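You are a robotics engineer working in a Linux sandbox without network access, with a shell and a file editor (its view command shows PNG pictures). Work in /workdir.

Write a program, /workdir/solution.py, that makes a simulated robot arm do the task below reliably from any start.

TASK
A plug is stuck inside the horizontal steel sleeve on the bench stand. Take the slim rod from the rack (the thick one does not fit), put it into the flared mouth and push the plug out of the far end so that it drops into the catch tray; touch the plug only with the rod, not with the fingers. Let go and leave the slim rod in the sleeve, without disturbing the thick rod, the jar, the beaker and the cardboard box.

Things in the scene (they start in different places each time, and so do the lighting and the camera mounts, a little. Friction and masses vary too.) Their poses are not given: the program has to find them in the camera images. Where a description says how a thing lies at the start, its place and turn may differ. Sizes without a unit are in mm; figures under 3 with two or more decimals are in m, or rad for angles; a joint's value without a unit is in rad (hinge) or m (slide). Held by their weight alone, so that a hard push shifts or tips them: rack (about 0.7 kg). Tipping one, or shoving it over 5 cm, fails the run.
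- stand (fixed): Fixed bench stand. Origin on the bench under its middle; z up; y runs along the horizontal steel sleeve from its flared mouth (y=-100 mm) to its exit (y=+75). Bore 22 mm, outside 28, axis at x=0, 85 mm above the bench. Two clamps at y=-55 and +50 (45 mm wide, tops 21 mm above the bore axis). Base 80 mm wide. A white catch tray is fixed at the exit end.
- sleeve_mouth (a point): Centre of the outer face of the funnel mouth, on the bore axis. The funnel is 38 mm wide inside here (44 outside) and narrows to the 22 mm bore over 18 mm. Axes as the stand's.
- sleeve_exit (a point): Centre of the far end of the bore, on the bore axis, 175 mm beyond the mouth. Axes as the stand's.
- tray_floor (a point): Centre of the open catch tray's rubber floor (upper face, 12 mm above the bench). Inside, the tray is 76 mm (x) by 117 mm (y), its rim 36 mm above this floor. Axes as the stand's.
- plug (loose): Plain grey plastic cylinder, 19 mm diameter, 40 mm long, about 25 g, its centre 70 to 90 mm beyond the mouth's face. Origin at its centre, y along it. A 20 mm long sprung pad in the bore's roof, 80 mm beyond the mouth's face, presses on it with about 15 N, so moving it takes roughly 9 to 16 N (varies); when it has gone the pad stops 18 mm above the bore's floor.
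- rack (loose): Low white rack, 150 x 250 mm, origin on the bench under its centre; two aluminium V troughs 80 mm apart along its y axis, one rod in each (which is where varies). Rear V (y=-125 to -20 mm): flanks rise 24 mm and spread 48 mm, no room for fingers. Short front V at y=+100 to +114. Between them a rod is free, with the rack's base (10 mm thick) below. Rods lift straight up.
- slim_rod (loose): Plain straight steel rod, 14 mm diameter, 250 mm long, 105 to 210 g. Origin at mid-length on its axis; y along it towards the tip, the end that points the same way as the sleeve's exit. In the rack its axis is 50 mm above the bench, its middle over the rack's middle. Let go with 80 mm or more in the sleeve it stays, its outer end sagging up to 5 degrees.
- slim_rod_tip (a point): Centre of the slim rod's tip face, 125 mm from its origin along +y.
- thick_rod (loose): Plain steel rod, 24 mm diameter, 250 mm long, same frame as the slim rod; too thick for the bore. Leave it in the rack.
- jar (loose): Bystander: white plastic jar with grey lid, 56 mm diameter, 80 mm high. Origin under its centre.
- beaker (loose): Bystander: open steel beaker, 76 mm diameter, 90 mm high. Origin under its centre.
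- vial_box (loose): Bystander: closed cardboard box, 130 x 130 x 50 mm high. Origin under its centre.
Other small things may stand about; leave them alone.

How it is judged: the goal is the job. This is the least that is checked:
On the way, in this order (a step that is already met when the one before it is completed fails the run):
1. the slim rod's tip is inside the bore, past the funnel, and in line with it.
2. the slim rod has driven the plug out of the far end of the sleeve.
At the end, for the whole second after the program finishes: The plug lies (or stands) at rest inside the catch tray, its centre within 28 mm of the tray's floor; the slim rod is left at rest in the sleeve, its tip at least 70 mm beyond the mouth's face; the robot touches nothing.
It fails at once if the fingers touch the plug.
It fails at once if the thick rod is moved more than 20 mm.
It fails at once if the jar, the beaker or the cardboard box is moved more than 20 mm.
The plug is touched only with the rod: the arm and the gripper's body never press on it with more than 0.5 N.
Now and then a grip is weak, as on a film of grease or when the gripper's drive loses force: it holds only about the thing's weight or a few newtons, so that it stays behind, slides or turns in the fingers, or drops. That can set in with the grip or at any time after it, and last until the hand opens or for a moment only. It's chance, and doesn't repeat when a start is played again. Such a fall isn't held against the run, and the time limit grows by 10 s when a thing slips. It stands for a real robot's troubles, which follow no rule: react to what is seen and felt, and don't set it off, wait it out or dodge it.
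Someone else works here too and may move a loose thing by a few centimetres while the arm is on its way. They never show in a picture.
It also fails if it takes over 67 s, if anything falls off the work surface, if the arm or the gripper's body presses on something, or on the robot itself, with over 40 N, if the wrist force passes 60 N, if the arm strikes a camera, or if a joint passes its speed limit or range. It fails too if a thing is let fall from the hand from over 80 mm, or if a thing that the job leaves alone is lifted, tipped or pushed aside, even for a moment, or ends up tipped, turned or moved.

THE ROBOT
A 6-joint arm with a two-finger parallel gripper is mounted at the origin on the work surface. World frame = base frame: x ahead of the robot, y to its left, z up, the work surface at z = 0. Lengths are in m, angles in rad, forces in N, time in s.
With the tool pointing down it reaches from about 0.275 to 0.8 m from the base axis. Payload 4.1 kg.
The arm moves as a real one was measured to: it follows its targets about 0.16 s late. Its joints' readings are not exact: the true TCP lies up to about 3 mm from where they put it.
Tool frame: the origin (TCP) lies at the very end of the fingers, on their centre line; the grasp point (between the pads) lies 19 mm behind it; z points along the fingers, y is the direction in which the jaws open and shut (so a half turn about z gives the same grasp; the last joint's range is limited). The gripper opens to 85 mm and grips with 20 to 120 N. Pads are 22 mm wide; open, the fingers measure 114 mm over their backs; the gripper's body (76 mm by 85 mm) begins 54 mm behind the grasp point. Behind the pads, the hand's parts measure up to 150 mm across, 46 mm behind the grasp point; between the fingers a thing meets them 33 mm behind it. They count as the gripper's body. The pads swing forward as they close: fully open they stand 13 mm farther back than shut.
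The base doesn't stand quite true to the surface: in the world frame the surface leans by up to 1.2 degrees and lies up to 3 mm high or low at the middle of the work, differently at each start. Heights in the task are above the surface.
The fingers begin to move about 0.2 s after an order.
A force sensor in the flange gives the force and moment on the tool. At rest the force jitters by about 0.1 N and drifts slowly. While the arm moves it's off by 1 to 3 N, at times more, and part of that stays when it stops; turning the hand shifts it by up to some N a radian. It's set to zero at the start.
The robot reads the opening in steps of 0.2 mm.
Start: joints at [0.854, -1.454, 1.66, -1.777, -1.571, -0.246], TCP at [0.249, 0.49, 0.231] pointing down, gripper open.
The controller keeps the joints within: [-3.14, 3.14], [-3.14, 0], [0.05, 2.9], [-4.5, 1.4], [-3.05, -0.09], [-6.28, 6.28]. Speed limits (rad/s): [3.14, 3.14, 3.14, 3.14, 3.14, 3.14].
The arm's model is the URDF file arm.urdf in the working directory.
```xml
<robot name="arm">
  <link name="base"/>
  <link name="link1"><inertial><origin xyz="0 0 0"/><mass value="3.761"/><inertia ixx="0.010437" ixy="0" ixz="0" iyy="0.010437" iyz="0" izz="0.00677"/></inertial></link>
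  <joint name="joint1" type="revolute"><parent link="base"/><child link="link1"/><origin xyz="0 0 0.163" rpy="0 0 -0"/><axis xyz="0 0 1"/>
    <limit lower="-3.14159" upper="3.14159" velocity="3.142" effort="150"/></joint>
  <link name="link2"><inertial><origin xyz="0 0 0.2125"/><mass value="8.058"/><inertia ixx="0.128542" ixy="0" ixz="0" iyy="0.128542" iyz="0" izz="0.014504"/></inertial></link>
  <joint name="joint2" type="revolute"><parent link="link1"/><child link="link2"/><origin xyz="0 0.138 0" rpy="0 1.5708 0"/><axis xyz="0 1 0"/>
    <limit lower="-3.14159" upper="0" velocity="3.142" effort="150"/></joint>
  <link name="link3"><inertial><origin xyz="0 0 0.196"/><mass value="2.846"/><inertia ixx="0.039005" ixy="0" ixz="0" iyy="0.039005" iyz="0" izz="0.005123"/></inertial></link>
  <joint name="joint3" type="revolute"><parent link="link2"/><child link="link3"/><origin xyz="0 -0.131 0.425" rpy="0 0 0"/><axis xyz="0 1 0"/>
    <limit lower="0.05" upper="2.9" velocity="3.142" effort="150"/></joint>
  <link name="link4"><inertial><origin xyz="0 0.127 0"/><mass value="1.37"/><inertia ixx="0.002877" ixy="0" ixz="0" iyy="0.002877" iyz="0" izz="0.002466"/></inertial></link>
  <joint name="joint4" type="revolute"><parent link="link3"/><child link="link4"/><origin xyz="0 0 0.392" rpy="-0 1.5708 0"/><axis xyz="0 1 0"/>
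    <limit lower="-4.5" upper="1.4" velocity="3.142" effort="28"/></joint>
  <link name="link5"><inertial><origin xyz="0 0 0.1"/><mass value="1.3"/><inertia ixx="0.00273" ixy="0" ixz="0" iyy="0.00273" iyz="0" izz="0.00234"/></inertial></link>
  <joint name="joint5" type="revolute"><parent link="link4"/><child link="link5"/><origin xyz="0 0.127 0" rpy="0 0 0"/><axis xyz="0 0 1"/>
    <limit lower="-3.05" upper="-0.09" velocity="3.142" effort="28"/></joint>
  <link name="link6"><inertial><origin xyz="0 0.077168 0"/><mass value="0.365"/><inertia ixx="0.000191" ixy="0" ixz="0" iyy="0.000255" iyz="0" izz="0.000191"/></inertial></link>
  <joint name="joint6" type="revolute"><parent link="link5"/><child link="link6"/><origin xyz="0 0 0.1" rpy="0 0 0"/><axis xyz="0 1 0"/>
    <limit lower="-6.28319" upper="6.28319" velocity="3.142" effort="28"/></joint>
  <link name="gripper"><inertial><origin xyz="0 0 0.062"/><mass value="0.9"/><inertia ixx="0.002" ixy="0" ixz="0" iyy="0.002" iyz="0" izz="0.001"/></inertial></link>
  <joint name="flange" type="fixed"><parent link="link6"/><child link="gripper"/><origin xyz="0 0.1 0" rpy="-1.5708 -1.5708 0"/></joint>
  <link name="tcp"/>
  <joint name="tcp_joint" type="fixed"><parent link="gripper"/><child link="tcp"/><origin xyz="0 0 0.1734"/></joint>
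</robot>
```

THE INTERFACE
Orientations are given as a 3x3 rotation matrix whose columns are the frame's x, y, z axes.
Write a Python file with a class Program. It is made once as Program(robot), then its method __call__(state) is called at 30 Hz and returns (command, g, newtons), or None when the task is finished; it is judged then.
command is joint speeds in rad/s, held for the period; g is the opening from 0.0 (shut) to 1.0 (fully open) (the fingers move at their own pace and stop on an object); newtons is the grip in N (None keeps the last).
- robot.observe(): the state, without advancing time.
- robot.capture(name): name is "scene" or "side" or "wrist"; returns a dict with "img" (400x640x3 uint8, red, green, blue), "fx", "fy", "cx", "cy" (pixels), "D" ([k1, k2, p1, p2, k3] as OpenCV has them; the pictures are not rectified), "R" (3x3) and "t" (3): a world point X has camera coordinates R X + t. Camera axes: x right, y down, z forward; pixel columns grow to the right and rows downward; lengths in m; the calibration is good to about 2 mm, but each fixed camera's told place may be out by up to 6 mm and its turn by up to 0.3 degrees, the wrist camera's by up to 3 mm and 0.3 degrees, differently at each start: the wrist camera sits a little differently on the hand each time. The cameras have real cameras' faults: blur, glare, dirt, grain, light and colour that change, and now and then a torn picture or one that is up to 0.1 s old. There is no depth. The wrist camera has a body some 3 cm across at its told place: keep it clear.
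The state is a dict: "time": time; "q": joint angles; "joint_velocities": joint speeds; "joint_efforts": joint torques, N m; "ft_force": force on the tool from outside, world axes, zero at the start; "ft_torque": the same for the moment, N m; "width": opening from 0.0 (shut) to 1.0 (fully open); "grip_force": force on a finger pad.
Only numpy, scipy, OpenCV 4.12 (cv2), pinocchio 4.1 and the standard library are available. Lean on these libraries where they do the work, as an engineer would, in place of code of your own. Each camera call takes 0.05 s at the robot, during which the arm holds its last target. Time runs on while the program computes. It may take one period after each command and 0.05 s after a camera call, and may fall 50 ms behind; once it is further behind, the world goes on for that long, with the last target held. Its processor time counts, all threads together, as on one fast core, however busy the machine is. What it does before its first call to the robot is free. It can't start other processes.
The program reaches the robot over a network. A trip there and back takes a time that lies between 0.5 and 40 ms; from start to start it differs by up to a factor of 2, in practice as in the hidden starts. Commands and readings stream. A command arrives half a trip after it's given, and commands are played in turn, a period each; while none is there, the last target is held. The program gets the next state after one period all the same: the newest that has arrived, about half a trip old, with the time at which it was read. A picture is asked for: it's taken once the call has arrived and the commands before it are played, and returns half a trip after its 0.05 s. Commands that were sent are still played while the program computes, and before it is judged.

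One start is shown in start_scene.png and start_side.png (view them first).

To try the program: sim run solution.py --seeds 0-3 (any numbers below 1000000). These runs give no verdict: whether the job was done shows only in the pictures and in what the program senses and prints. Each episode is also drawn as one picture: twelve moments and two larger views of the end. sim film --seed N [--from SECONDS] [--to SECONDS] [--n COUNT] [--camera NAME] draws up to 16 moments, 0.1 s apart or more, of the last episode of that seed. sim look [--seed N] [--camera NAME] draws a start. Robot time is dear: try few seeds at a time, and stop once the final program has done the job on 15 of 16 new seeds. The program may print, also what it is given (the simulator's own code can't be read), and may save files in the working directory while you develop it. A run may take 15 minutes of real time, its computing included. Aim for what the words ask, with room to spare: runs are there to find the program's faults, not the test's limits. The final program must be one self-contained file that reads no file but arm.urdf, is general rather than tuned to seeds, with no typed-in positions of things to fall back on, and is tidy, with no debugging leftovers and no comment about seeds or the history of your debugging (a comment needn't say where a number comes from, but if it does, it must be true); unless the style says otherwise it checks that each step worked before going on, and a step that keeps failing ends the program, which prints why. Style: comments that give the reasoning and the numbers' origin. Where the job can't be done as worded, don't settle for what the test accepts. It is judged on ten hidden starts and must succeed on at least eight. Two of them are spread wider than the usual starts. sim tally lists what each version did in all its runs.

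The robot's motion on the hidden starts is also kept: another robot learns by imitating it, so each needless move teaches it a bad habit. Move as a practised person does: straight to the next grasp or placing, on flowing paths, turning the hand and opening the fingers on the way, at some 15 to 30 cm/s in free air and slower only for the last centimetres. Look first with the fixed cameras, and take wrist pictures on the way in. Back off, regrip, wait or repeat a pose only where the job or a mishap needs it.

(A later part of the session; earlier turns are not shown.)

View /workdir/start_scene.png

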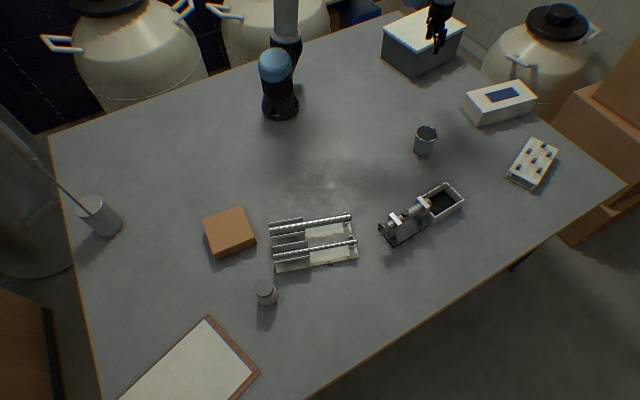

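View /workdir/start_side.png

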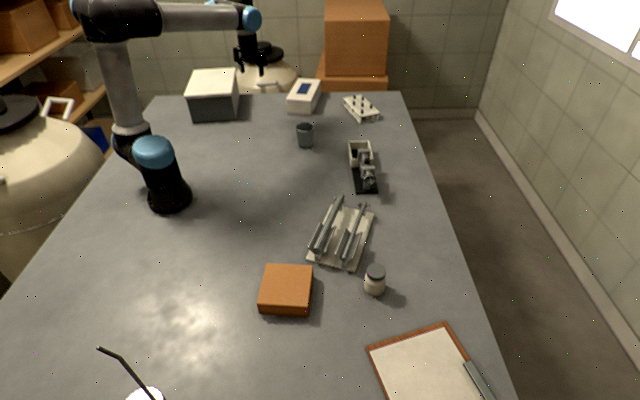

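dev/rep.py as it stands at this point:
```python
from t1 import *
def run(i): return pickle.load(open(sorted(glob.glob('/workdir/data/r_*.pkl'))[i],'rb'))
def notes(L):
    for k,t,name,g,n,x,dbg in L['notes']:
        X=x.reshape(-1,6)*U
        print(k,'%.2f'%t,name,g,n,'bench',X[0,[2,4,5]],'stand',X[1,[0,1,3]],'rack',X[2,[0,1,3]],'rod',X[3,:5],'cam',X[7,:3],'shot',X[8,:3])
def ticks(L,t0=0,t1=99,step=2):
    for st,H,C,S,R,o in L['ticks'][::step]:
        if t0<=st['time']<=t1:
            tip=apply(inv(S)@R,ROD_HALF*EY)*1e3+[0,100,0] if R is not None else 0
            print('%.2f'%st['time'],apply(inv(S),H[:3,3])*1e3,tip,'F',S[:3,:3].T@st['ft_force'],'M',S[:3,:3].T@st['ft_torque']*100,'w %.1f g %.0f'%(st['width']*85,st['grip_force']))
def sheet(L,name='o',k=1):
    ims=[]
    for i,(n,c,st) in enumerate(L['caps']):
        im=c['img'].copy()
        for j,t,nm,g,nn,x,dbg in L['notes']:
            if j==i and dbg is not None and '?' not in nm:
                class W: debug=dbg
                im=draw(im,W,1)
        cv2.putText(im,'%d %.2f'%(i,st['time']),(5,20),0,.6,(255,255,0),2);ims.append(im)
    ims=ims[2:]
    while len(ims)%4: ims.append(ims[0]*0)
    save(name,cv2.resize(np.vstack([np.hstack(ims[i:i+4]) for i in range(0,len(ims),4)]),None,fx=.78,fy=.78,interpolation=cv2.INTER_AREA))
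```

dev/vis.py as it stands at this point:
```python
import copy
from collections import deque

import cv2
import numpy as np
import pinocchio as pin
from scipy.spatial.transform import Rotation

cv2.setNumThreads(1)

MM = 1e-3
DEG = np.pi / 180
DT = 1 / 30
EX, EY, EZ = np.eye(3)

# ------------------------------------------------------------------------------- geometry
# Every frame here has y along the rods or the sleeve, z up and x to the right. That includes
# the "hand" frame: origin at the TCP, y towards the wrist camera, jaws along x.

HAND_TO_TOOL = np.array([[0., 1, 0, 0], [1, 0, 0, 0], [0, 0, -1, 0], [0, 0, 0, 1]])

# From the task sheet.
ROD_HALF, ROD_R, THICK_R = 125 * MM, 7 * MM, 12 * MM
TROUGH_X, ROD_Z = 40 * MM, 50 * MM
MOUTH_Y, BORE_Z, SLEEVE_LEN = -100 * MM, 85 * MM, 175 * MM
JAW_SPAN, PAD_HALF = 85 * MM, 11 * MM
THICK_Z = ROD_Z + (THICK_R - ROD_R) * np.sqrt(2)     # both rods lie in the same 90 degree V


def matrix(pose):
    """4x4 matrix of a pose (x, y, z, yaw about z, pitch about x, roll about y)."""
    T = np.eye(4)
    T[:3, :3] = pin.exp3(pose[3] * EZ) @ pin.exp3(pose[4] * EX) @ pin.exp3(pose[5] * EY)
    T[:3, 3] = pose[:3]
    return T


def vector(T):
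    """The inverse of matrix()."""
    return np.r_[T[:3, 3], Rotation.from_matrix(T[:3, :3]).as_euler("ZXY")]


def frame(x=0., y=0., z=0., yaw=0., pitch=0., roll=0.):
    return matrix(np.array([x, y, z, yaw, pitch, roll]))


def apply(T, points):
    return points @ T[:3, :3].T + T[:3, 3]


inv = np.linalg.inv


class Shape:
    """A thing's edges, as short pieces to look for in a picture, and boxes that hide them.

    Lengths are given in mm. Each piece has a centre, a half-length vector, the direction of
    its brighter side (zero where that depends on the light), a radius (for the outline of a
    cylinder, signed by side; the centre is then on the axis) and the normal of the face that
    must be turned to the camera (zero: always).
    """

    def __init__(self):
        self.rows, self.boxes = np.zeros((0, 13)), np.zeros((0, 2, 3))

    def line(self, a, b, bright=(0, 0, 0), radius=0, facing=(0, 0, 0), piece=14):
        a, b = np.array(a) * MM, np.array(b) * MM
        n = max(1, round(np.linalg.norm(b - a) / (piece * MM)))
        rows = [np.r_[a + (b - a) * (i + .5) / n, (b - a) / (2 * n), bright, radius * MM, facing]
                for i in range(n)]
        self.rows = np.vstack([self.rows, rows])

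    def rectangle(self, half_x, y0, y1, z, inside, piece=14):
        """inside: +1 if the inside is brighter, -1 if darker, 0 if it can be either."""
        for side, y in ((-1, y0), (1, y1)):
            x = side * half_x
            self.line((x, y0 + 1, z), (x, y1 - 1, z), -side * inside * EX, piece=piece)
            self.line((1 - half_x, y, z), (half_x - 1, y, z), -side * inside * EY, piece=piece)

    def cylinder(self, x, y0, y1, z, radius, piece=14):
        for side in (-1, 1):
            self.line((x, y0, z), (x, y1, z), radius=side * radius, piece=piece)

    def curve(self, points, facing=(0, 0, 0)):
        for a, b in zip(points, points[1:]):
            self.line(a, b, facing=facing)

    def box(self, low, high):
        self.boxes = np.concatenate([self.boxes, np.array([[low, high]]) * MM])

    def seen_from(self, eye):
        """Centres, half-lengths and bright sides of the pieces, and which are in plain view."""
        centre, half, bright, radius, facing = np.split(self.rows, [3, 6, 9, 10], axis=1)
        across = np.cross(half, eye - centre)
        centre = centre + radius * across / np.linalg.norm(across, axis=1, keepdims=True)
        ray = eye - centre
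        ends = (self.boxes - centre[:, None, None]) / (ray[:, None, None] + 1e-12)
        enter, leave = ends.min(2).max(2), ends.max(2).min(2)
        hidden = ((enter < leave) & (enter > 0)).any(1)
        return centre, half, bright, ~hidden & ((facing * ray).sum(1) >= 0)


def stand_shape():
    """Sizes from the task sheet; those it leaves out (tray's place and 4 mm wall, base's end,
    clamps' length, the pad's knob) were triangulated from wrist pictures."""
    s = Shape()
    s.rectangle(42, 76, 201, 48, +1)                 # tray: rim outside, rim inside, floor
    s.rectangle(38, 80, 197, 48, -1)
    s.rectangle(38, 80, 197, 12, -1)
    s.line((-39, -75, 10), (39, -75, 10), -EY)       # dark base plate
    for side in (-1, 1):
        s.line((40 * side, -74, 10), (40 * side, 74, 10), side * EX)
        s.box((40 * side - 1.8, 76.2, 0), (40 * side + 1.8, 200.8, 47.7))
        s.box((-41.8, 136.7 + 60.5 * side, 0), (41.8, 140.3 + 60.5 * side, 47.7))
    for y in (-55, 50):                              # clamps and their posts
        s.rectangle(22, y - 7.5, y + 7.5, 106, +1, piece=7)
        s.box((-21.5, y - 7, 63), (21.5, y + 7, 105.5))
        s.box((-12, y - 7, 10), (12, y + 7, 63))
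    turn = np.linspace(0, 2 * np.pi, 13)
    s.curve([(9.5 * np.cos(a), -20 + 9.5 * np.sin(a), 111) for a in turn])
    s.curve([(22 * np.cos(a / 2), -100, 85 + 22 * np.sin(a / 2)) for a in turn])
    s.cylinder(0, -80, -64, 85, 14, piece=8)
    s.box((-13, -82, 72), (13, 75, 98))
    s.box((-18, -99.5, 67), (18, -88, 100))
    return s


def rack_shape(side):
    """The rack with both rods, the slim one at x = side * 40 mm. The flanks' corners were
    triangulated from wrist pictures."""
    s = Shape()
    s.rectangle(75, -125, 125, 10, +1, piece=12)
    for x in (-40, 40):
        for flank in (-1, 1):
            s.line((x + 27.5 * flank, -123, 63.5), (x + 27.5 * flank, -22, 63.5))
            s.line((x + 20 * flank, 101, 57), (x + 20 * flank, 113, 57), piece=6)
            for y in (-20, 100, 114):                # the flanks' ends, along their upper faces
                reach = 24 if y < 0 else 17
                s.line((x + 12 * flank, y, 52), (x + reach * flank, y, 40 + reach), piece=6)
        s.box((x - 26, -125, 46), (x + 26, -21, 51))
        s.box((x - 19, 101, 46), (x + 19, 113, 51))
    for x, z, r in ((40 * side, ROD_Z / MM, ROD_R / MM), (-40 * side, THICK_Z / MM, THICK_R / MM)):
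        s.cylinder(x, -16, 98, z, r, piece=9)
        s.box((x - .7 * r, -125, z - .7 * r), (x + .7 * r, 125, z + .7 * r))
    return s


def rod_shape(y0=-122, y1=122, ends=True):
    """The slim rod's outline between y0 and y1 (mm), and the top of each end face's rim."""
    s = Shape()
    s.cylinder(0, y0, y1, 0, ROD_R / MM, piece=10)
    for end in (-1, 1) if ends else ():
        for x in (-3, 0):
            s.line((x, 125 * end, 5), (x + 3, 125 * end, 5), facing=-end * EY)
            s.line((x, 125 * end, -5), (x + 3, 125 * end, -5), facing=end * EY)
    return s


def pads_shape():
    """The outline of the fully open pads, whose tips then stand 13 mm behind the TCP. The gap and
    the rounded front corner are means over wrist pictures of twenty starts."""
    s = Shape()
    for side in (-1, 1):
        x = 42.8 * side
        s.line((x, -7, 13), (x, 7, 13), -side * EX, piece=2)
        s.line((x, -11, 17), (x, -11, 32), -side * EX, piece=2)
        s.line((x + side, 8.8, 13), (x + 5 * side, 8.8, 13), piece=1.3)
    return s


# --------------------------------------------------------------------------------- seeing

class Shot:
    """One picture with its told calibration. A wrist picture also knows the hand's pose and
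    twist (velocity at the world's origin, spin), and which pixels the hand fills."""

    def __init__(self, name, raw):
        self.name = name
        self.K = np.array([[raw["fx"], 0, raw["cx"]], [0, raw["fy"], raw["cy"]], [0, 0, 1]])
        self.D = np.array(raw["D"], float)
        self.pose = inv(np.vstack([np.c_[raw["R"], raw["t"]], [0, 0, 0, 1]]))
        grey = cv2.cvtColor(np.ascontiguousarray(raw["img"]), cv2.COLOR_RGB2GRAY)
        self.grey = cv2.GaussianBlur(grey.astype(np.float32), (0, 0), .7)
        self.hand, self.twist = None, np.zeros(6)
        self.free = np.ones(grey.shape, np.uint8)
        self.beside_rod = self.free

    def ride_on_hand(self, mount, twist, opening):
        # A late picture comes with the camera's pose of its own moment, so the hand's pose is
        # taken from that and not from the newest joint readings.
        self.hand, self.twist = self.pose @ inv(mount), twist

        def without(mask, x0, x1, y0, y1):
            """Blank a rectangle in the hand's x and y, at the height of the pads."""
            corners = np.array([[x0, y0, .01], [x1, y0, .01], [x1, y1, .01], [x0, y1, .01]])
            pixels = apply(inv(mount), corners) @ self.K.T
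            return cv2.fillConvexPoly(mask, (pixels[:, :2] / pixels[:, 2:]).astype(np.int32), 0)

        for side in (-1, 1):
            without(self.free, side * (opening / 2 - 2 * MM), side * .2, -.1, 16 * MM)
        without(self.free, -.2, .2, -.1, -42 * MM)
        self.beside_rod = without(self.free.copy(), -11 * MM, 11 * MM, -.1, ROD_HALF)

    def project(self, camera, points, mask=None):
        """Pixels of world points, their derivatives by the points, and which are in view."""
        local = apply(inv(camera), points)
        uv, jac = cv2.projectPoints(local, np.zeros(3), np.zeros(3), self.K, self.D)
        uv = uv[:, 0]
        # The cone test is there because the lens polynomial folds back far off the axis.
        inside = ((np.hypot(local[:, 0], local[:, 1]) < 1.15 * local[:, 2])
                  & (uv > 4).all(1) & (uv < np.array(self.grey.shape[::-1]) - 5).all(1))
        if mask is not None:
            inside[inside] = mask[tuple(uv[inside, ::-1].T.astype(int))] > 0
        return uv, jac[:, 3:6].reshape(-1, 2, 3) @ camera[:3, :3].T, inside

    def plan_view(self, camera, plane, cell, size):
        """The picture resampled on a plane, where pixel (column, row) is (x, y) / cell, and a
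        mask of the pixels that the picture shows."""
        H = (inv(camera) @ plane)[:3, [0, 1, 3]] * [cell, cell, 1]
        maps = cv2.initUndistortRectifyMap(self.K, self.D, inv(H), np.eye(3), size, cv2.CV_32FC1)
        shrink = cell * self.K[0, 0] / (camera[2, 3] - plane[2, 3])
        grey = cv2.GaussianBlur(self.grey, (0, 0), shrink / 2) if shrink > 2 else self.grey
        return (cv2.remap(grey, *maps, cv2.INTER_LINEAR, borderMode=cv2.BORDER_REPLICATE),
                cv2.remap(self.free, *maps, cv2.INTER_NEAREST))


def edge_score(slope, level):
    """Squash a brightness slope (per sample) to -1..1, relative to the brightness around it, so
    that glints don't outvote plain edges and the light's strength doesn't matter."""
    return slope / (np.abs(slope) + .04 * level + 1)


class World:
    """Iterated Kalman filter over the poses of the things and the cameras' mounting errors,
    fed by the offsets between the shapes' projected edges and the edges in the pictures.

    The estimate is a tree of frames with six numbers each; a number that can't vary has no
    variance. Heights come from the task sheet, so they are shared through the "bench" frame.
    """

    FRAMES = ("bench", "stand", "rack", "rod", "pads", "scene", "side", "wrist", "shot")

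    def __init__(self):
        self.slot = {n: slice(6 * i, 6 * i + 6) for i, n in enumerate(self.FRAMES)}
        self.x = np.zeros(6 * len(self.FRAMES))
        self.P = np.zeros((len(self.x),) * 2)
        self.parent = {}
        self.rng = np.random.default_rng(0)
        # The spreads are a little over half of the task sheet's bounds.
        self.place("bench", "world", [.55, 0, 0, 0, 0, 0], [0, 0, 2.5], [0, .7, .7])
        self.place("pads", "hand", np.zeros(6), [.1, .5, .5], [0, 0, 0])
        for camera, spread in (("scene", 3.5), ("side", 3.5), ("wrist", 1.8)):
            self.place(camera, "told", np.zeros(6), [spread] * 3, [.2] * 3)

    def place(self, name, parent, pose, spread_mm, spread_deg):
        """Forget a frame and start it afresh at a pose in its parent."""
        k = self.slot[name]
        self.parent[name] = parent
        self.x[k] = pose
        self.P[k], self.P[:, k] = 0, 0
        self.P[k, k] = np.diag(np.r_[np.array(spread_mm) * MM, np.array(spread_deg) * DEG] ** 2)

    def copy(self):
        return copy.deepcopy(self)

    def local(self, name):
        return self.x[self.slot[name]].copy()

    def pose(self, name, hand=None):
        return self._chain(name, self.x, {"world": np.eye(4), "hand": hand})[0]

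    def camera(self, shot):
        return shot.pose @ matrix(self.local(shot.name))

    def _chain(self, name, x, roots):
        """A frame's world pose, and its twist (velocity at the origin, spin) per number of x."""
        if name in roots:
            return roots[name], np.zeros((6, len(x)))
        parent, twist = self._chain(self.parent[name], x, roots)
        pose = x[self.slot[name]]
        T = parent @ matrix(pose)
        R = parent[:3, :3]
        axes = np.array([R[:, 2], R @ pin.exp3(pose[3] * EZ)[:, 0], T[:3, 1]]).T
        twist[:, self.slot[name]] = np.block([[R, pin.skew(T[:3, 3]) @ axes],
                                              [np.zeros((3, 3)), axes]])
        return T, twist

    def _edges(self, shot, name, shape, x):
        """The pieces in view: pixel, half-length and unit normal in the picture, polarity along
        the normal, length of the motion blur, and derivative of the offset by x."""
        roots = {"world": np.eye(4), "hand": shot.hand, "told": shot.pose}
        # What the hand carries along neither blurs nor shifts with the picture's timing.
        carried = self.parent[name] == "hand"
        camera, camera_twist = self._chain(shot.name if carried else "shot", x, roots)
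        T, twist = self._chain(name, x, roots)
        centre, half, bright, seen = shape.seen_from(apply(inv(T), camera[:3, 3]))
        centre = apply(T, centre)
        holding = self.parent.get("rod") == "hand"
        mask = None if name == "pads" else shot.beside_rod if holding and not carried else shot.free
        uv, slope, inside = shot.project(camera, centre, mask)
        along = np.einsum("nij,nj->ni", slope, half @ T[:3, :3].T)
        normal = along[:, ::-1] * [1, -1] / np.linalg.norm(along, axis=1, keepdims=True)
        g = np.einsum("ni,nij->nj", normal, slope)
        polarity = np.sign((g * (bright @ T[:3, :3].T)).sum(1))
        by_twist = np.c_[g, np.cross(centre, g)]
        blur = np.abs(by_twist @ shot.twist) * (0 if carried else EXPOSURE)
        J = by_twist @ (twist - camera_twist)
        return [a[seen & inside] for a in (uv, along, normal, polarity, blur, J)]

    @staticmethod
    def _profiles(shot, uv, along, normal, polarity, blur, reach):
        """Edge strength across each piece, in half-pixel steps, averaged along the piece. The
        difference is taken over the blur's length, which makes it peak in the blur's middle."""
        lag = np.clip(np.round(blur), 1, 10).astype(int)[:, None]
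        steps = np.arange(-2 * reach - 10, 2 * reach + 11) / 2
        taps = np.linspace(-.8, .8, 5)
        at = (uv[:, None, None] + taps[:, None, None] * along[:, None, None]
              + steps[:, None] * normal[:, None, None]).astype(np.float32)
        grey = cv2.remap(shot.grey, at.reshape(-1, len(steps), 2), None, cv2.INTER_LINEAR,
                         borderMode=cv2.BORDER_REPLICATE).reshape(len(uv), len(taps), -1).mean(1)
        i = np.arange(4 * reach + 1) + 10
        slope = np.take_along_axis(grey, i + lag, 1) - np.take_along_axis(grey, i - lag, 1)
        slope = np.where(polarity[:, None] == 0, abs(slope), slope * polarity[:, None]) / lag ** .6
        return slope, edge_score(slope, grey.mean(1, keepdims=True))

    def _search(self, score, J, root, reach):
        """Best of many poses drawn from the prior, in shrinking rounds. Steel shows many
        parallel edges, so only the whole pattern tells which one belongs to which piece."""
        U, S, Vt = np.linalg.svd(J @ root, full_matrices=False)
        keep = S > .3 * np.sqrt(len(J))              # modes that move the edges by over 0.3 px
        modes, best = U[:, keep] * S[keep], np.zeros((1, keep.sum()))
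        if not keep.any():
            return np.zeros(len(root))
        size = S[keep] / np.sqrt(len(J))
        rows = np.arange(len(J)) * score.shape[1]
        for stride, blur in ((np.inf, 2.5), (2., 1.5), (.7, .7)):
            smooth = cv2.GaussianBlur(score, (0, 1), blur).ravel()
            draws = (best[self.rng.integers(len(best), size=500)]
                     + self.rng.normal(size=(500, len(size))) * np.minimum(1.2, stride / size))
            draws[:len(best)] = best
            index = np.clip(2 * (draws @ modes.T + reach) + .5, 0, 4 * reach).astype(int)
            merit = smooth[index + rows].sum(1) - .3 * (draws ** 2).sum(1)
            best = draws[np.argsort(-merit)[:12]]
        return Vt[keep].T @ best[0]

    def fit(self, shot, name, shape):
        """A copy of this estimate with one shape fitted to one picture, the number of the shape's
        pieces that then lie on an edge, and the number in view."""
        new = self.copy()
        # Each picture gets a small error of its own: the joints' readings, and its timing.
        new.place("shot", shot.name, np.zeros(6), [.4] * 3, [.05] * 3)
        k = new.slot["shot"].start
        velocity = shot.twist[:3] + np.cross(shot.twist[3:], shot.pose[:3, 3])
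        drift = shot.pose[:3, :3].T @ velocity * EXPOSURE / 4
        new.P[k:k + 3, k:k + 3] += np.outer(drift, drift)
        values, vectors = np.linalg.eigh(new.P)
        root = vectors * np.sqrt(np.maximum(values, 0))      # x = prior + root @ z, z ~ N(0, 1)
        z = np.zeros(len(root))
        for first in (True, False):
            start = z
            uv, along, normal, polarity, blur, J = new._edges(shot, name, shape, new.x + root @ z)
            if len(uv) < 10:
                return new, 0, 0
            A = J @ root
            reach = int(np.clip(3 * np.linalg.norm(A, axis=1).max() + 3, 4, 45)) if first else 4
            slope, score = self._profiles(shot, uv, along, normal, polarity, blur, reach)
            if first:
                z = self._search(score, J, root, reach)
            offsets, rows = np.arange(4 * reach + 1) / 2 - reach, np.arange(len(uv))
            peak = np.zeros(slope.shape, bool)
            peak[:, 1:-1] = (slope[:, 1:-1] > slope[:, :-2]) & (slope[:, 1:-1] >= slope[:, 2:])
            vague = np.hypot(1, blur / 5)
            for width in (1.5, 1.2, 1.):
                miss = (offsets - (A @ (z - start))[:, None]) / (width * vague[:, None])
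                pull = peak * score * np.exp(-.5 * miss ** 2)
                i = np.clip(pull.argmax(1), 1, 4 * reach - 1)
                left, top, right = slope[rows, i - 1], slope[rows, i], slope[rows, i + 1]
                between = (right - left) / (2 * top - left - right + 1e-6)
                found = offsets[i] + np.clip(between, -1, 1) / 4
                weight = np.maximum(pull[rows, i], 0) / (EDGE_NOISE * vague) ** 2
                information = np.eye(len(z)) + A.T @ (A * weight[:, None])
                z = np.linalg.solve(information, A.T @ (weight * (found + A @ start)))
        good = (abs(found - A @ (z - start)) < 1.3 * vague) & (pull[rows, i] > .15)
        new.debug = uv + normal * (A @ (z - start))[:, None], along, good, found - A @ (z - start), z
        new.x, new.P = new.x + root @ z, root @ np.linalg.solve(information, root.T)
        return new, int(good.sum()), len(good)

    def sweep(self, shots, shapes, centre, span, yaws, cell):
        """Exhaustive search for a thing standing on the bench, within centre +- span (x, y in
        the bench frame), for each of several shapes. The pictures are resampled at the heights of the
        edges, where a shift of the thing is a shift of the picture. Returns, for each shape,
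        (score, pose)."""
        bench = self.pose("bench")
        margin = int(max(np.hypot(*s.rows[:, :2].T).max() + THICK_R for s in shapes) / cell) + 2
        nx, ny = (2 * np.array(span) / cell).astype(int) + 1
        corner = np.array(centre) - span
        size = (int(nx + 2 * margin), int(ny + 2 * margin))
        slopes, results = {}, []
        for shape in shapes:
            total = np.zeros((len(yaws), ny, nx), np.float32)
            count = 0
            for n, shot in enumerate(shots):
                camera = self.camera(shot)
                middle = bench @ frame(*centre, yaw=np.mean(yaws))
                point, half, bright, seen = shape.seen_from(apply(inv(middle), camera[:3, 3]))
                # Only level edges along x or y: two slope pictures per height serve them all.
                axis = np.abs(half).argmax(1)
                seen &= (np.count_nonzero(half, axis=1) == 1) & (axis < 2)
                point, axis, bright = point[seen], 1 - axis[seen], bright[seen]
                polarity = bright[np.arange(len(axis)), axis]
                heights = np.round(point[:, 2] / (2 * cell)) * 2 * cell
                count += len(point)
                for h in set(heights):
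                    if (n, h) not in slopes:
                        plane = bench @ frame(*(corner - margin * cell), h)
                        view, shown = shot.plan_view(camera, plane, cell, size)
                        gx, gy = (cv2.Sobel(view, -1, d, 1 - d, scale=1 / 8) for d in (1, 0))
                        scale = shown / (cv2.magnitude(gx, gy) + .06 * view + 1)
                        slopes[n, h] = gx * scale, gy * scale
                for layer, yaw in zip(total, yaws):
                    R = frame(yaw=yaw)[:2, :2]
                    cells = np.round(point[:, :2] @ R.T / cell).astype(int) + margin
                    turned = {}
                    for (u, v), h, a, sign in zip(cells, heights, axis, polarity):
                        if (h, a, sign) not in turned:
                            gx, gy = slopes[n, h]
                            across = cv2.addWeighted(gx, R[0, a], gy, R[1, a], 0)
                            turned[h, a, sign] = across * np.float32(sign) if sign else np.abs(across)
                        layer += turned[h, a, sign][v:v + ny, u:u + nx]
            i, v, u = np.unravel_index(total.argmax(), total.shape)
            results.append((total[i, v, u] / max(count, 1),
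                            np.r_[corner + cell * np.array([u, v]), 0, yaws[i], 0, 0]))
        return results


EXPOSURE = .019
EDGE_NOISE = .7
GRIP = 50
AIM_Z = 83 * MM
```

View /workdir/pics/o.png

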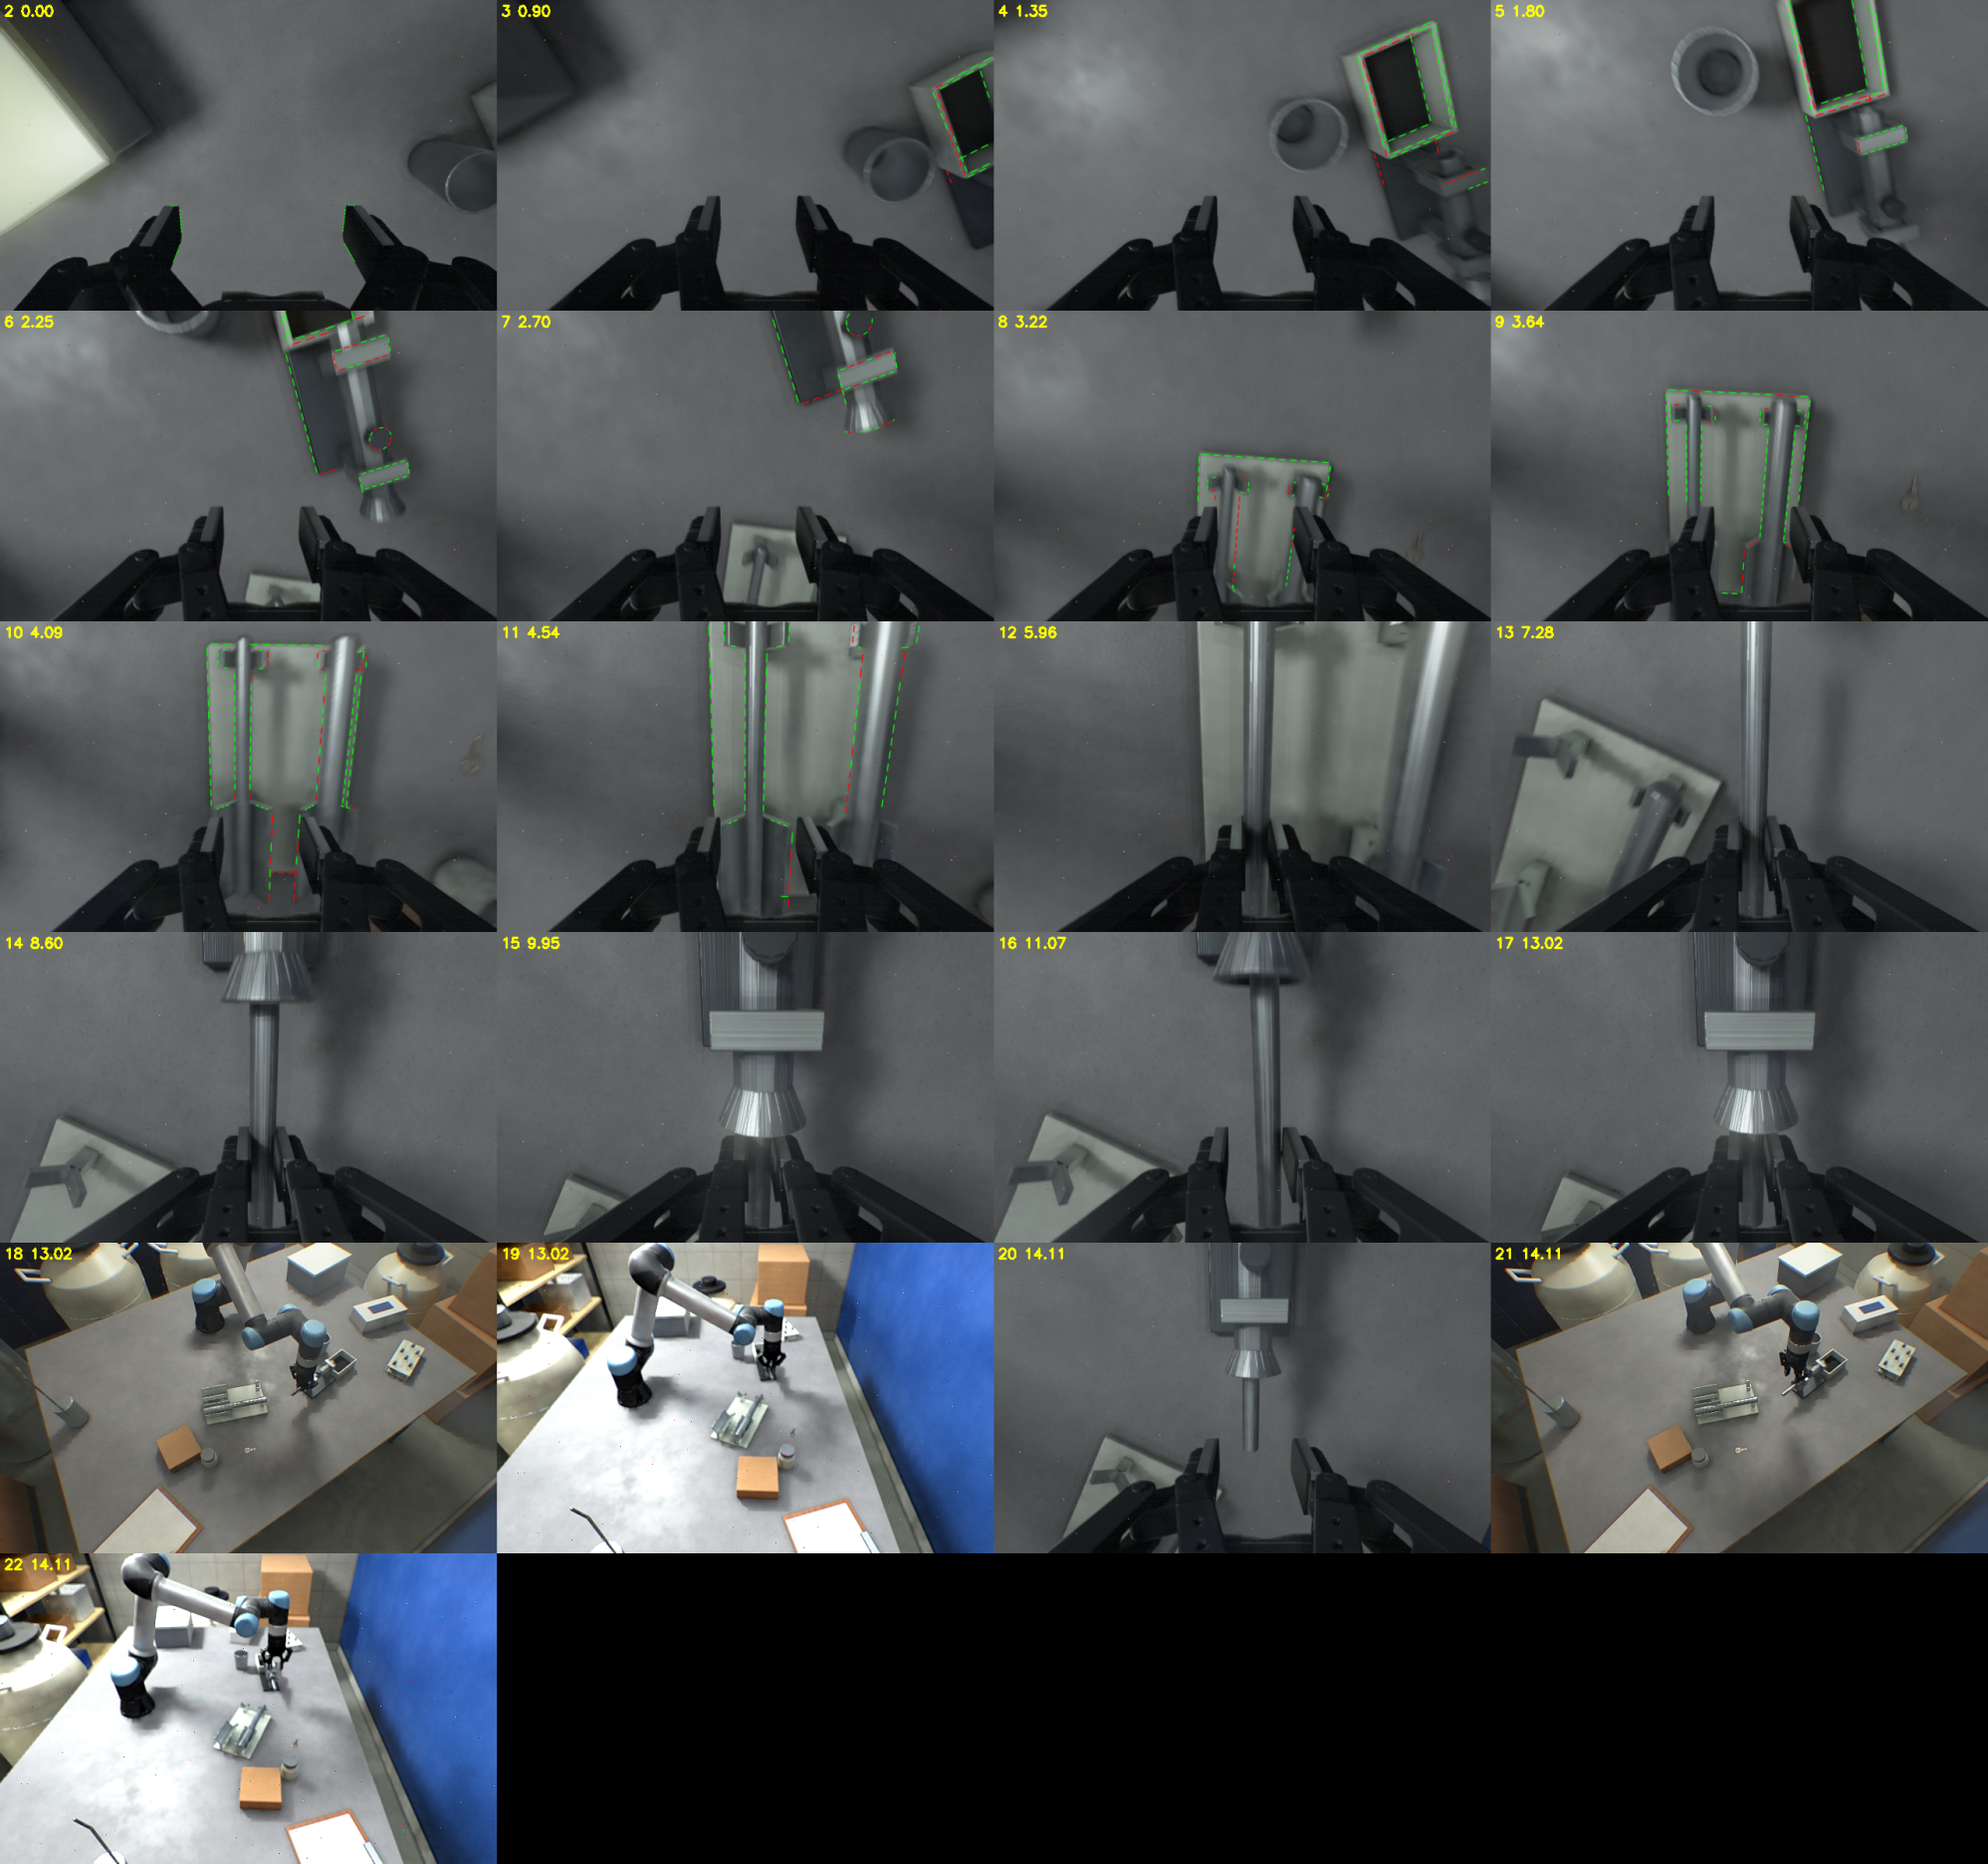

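```bash
cd /workdir/dev; cat > rodv.py <<'E'


class RodView:
    """Scores poses of the slim rod against one picture. Unlike the rack and the stand, the rod
    can end up anywhere and shows just two edges, so it is searched for and not tracked."""

    TAPS = np.linspace(-ROD_HALF, ROD_HALF, 101)[:-1] + ROD_HALF / 100      # 25 pieces of 4 taps

    def __init__(self, shot, camera):
        self.eye = camera[:3, 3]
        self.projection = (shot.K @ inv(camera)[:3]).astype(np.float32)
        maps = cv2.initUndistortRectifyMap(shot.K, shot.D, None, shot.K, shot.grey.shape[::-1], cv2.CV_32FC1)
        grey = cv2.remap(shot.grey, *maps, cv2.INTER_LINEAR, borderMode=cv2.BORDER_REPLICATE)
        scale = 1 / (8 * (.02 * cv2.blur(grey, (25, 25)) + 1))
        self.slopes = cv2.merge([cv2.Sobel(grey, -1, 1, 0) * scale, cv2.Sobel(grey, -1, 0, 1) * scale])
        self.free = cv2.remap(shot.free, *maps, cv2.INTER_NEAREST)

    def pixels(self, points):
        p = points.astype(np.float32) @ self.projection[:, :3].T + self.projection[:, 3]
        return p[..., :2] / np.maximum(p[..., 2:], .01)

    def evidence(self, centres, axes):
        """For each pose and 10 mm piece: positive where both sides of the rod's outline show with
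        calm beside them, negative where they don't, zero where the piece is out of view."""
        across = np.cross(axes, self.eye - centres)
        across *= ROD_R / np.linalg.norm(across, axis=1, keepdims=True)
        spine = centres[:, None] + self.TAPS[:, None] * axes[:, None]
        middle = self.pixels(spine)
        out = self.pixels(spine + across[:, None]) - middle
        along = middle[:, 51] - middle[:, 49]
        normal = along[:, ::-1] * np.float32([1, -1]) / (np.linalg.norm(along, axis=1, keepdims=True) + 1e-6)
        normal *= np.sign((normal * out[:, 50]).sum(1, keepdims=True))

        def strength(at):
            g = cv2.remap(self.slopes, at, None, cv2.INTER_LINEAR)
            g = g[..., 0] * normal[:, :1] + g[..., 1] * normal[:, 1:]
            g = abs(g.reshape(len(g), -1, 4).mean(2))
            return g / (g + 1)

        sides, shown = [], 1
        for side in (-1, 1):
            edge = middle + side * out
            sides.append(strength(edge) - .6 * strength(edge + 3 * side * normal[:, None]))
            shown = shown * cv2.remap(self.free, edge[:, 2::4].copy(), None, cv2.INTER_NEAREST)
        return shown * ((sides[0] + sides[1] + np.minimum(*sides)) / 3 - .12)


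def seek_rod(views, rod, reach, pivot=0., effort=25):
    """The rod's best pose within reach of the given one, and its score. reach: x, y, z in mm, yaw
    and pitch in degrees, about the point of the rod's axis at y = pivot."""
    reach = np.array(reach) * [MM, MM, MM, DEG, DEG]
    free = reach > 0

    def poses(values):
        p = np.zeros((values.shape[1], 5))
        p[:, free] = values.T
        yaw, pitch = p[:, 3], p[:, 4]
        axes = np.c_[-np.sin(yaw) * np.cos(pitch), np.cos(yaw) * np.cos(pitch), np.sin(pitch)]
        return apply(rod, p[:, :3] * [1, 0, 1] + pivot * EY + (p[:, 1:2] - pivot) * axes), axes @ rod[:3, :3].T

    def cost(values):
        centres, axes = poses(values.reshape(free.sum(), -1))
        return -sum(view.evidence(centres, axes).sum(1) for view in views)

    best = differential_evolution(cost, np.c_[-reach, reach][free], x0=np.zeros(free.sum()), rng=0,
                                  popsize=16, maxiter=effort, tol=0, polish=False,
                                  vectorized=True, updating="deferred")
    centres, axes = poses(best.x[:, None])
    return rod_frame(centres[0], axes[0]), -best.fun


def rod_frame(centre, axis):
    return frame(*centre, np.arctan2(-axis[0], axis[1]), np.arcsin(np.clip(axis[2], -1, 1)))
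E
sed -i 's/^from scipy.spatial/from scipy.optimize import differential_evolution\nfrom scipy.spatial/' vis.py
cat > t6.py <<'E'
from rep import *
import vis
exec(open('rodv.py').read())
def probes(L):
  for what,k,x,P,par in L['probes']:
    n,c,st=L['caps'][k];w=World();w.x,w.P,w.parent=x.copy(),P.copy(),par
    sh=Shot(n,c);sh.ride_on_hand(L['mount'],np.zeros(6),st['width']*.085)
    t=time.process_time();v=RodView(sh,w.camera(sh));S=w.pose('stand')
    if what in('carry','mouth'):
        R=w.pose('rod',sh.hand);r,s=seek_rod([v],R,[1,0,8,.7,15],effort=10)
        print(what,'%.3f %.1f'%(time.process_time()-t,s),v.evidence(R[None,:3,3],R[None,:3,1]).sum(),vector(inv(R)@r)*U)
    if what in('again','done'):
        d=.113 if what=='again' else .185
        R=S@frame(0,MOUTH_Y+.018,.081,0,.055 if what=='again' else 0)@frame(y=d-.018-ROD_HALF)
        r,s=seek_rod([v],R,[3,40 if what=='done' else 0,1,5,5],pivot=ROD_HALF-d+.018)
        print(what,'%.3f %.1f'%(time.process_time()-t,s),vector(inv(S)@r@frame(y=ROD_HALF))*U+[0,100,0,0,0,0],np.round(v.evidence(r[None,:3,3],r[None,:3,1])[0]*10))
    if what in('in','end1','end2','done'):
        w2=w.copy();k=w.slot['stand'];w2.P[k,k]+=np.diag([9e-6,9e-6,9e-6,1e-4,0,0])
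        w2,g,nn=w2.fit(sh,'stand',stand_shape());print(what,'stand',g,nn,vector(inv(S)@w2.pose('stand'))*U)
if __name__=='__main__':
  for i in sys.argv[1:]: probes(run(int(i)))
E
OMP_NUM_THREADS=1 python3 t6.py -1
```

```text
carry 0.081 4.9 4.7746067 [ 0.1 -0.   1.5  0.2 -1.7 -1.2]
mouth 0.072 4.2 3.2295108 [ 0.1  0.  -4.5  0.1  0.7 -1.2]
in stand 12 15 [ 1.4 -0.2  1.4  0.   0.  -0. ]
end1 stand 25 28 [ 0.6  0.3 -1.9  0.1  0.  -0. ]
again 0.093 6.9 [ -3.  112.1  92.7   3.    7.5  -1.2] [ 4.  4.  4.  4.  6.  4.  6.  5.  6.  6.  6.  6.  6.  3. -3.  1. -0. -0. -0. -0. -0. -0. -0. -0. -0.]
end2 stand 25 28 [ 0.6  0.3 -1.9  0.1  0.  -0. ]
done 0.112 4.7 [  0.8 176.4  80.7  -0.1   0.2  -1.2] [ 4.  6.  6.  6.  6.  6.  6.  1. -1.  0.  1. -1.  0.  3.  3. -1. -0. -0. -0. -0. -0. -0. -0. -0. -0.]
done stand 22 26 [ 0.7  0.7 -1.1  0.3  0.  -0. ]
```

```bash
cd /workdir/dev; cat > t7.py <<'E'
from t6 import *
L=run(-1);ims=[]
for what,k,x,P,par in L['probes']:
    n,c,st=L['caps'][k];w=World();w.x,w.P,w.parent=x.copy(),P.copy(),par
    sh=Shot(n,c);sh.ride_on_hand(L['mount'],np.zeros(6),st['width']*.085);S=w.pose('stand')
    if what in('carry','mouth','again','done','end2'):
        R=w.pose('rod',sh.hand) if what!='done' else S@frame(0,MOUTH_Y+.185-.125,.081)
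        w2=w.copy();w2.place('rod','world',vector(R),[0]*3,[0]*3);w2.place('shot','wrist',np.zeros(6),[0]*3,[0]*3)
        uv,al,*_=w2._edges(sh,'rod',rod_shape(),w2.x)
        class W: debug=uv,al*.5,np.ones(len(uv)),0,0
        ims.append(draw(np.clip(c['img']*1.5,0,255).astype('uint8'),W,3)[:,840:1240])
save('o',np.hstack(ims))
a=L['caps'][0][1];b=L['caps'][-2][1];p=proj(a,apply(S,np.array([0,.135,.02])))[0]
save('o2',np.hstack([cv2.resize(cv2.getRectSubPix(c['img'],(100,100),tuple(p-[20,-15])),None,fx=6,fy=6,interpolation=cv2.INTER_CUBIC) for c in(a,b)]))
E
python3 t7.py
```

View /workdir/pics/o.png

View /workdir/pics/o2.png

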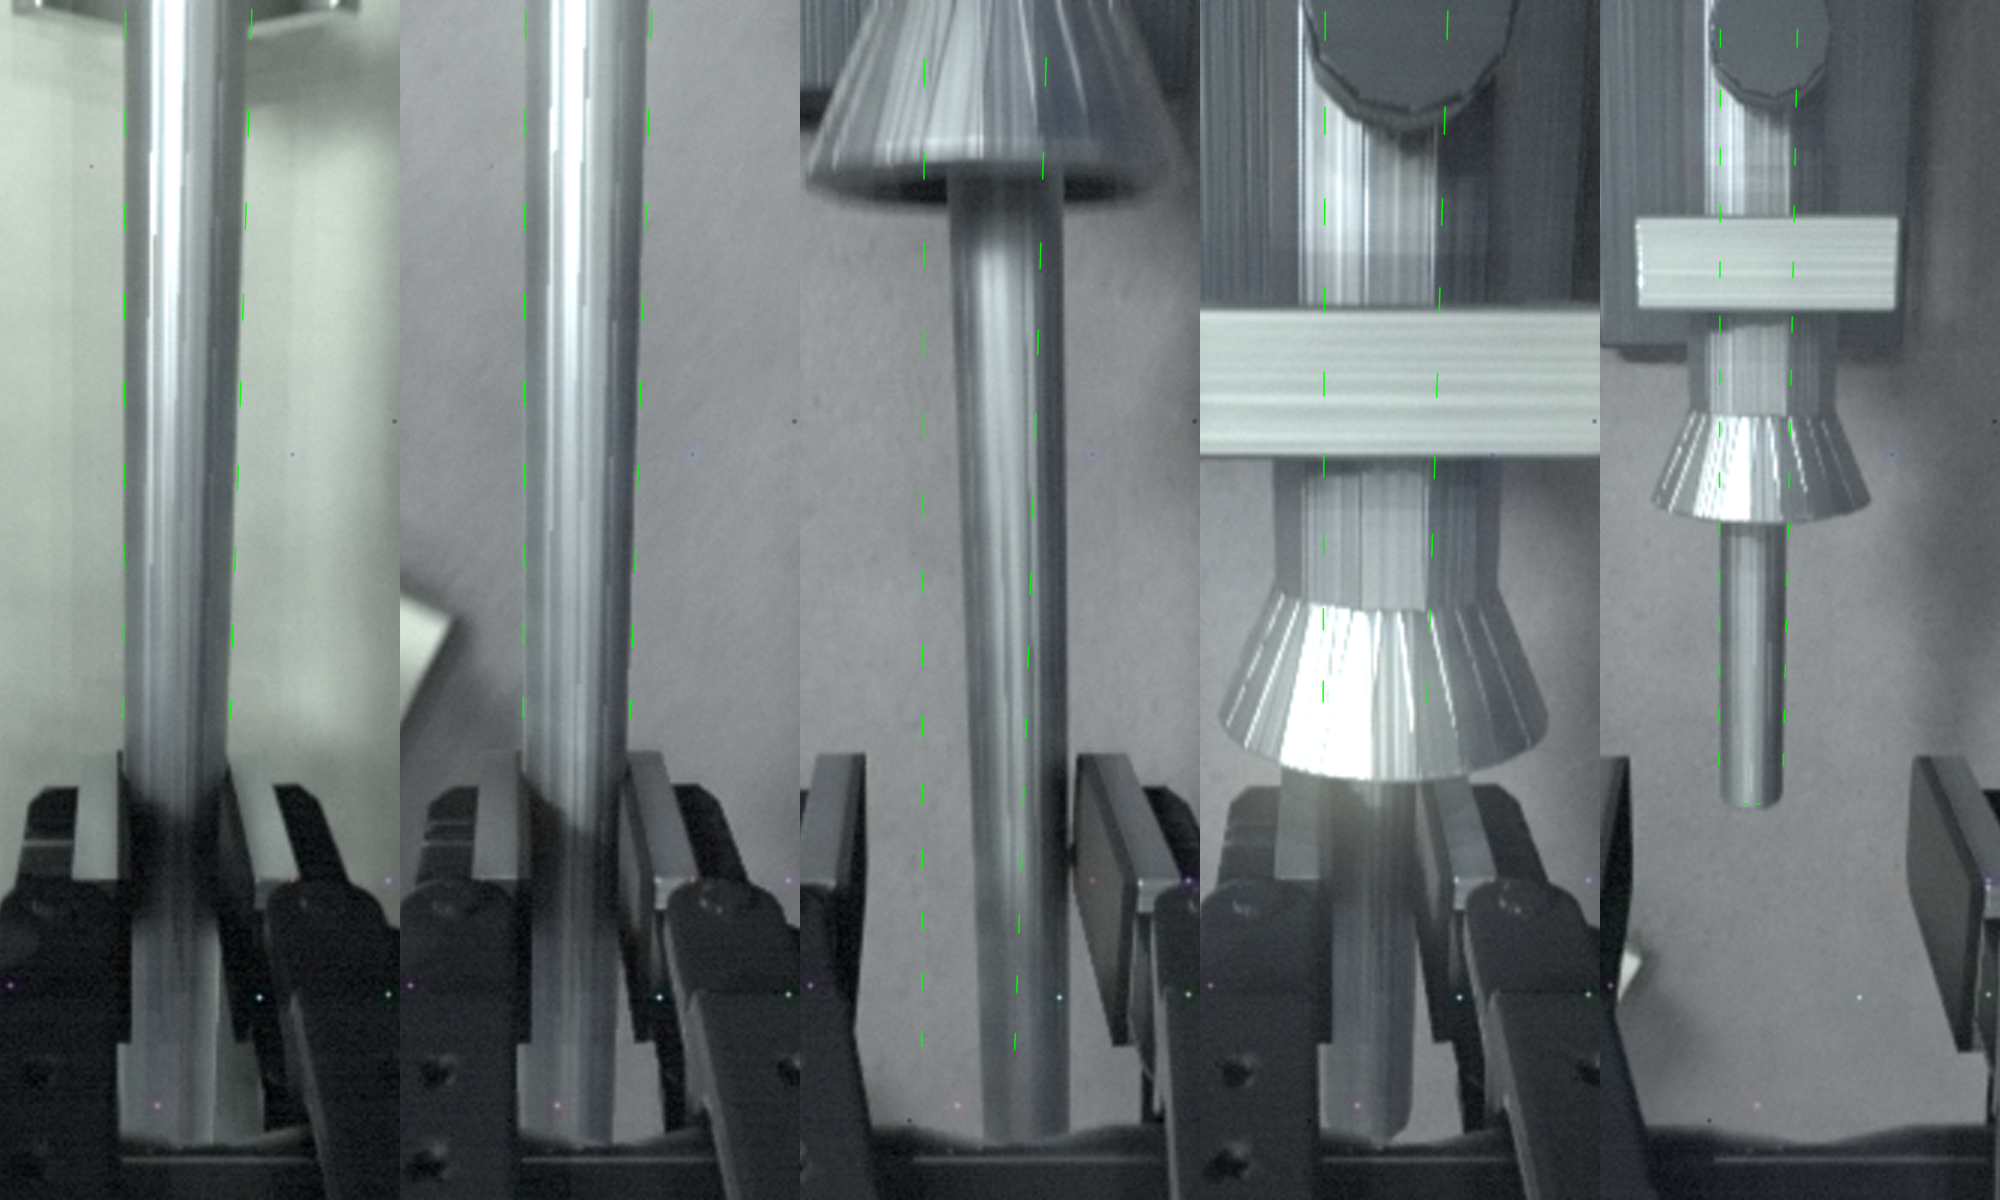

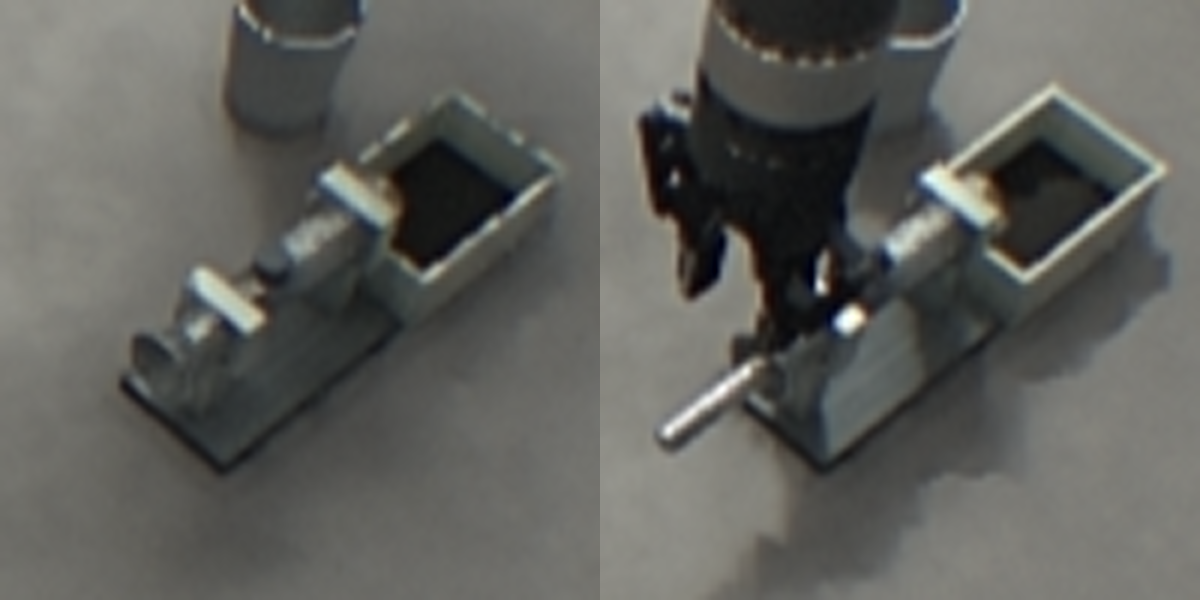

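View /workdir/pics/film_22_1.png

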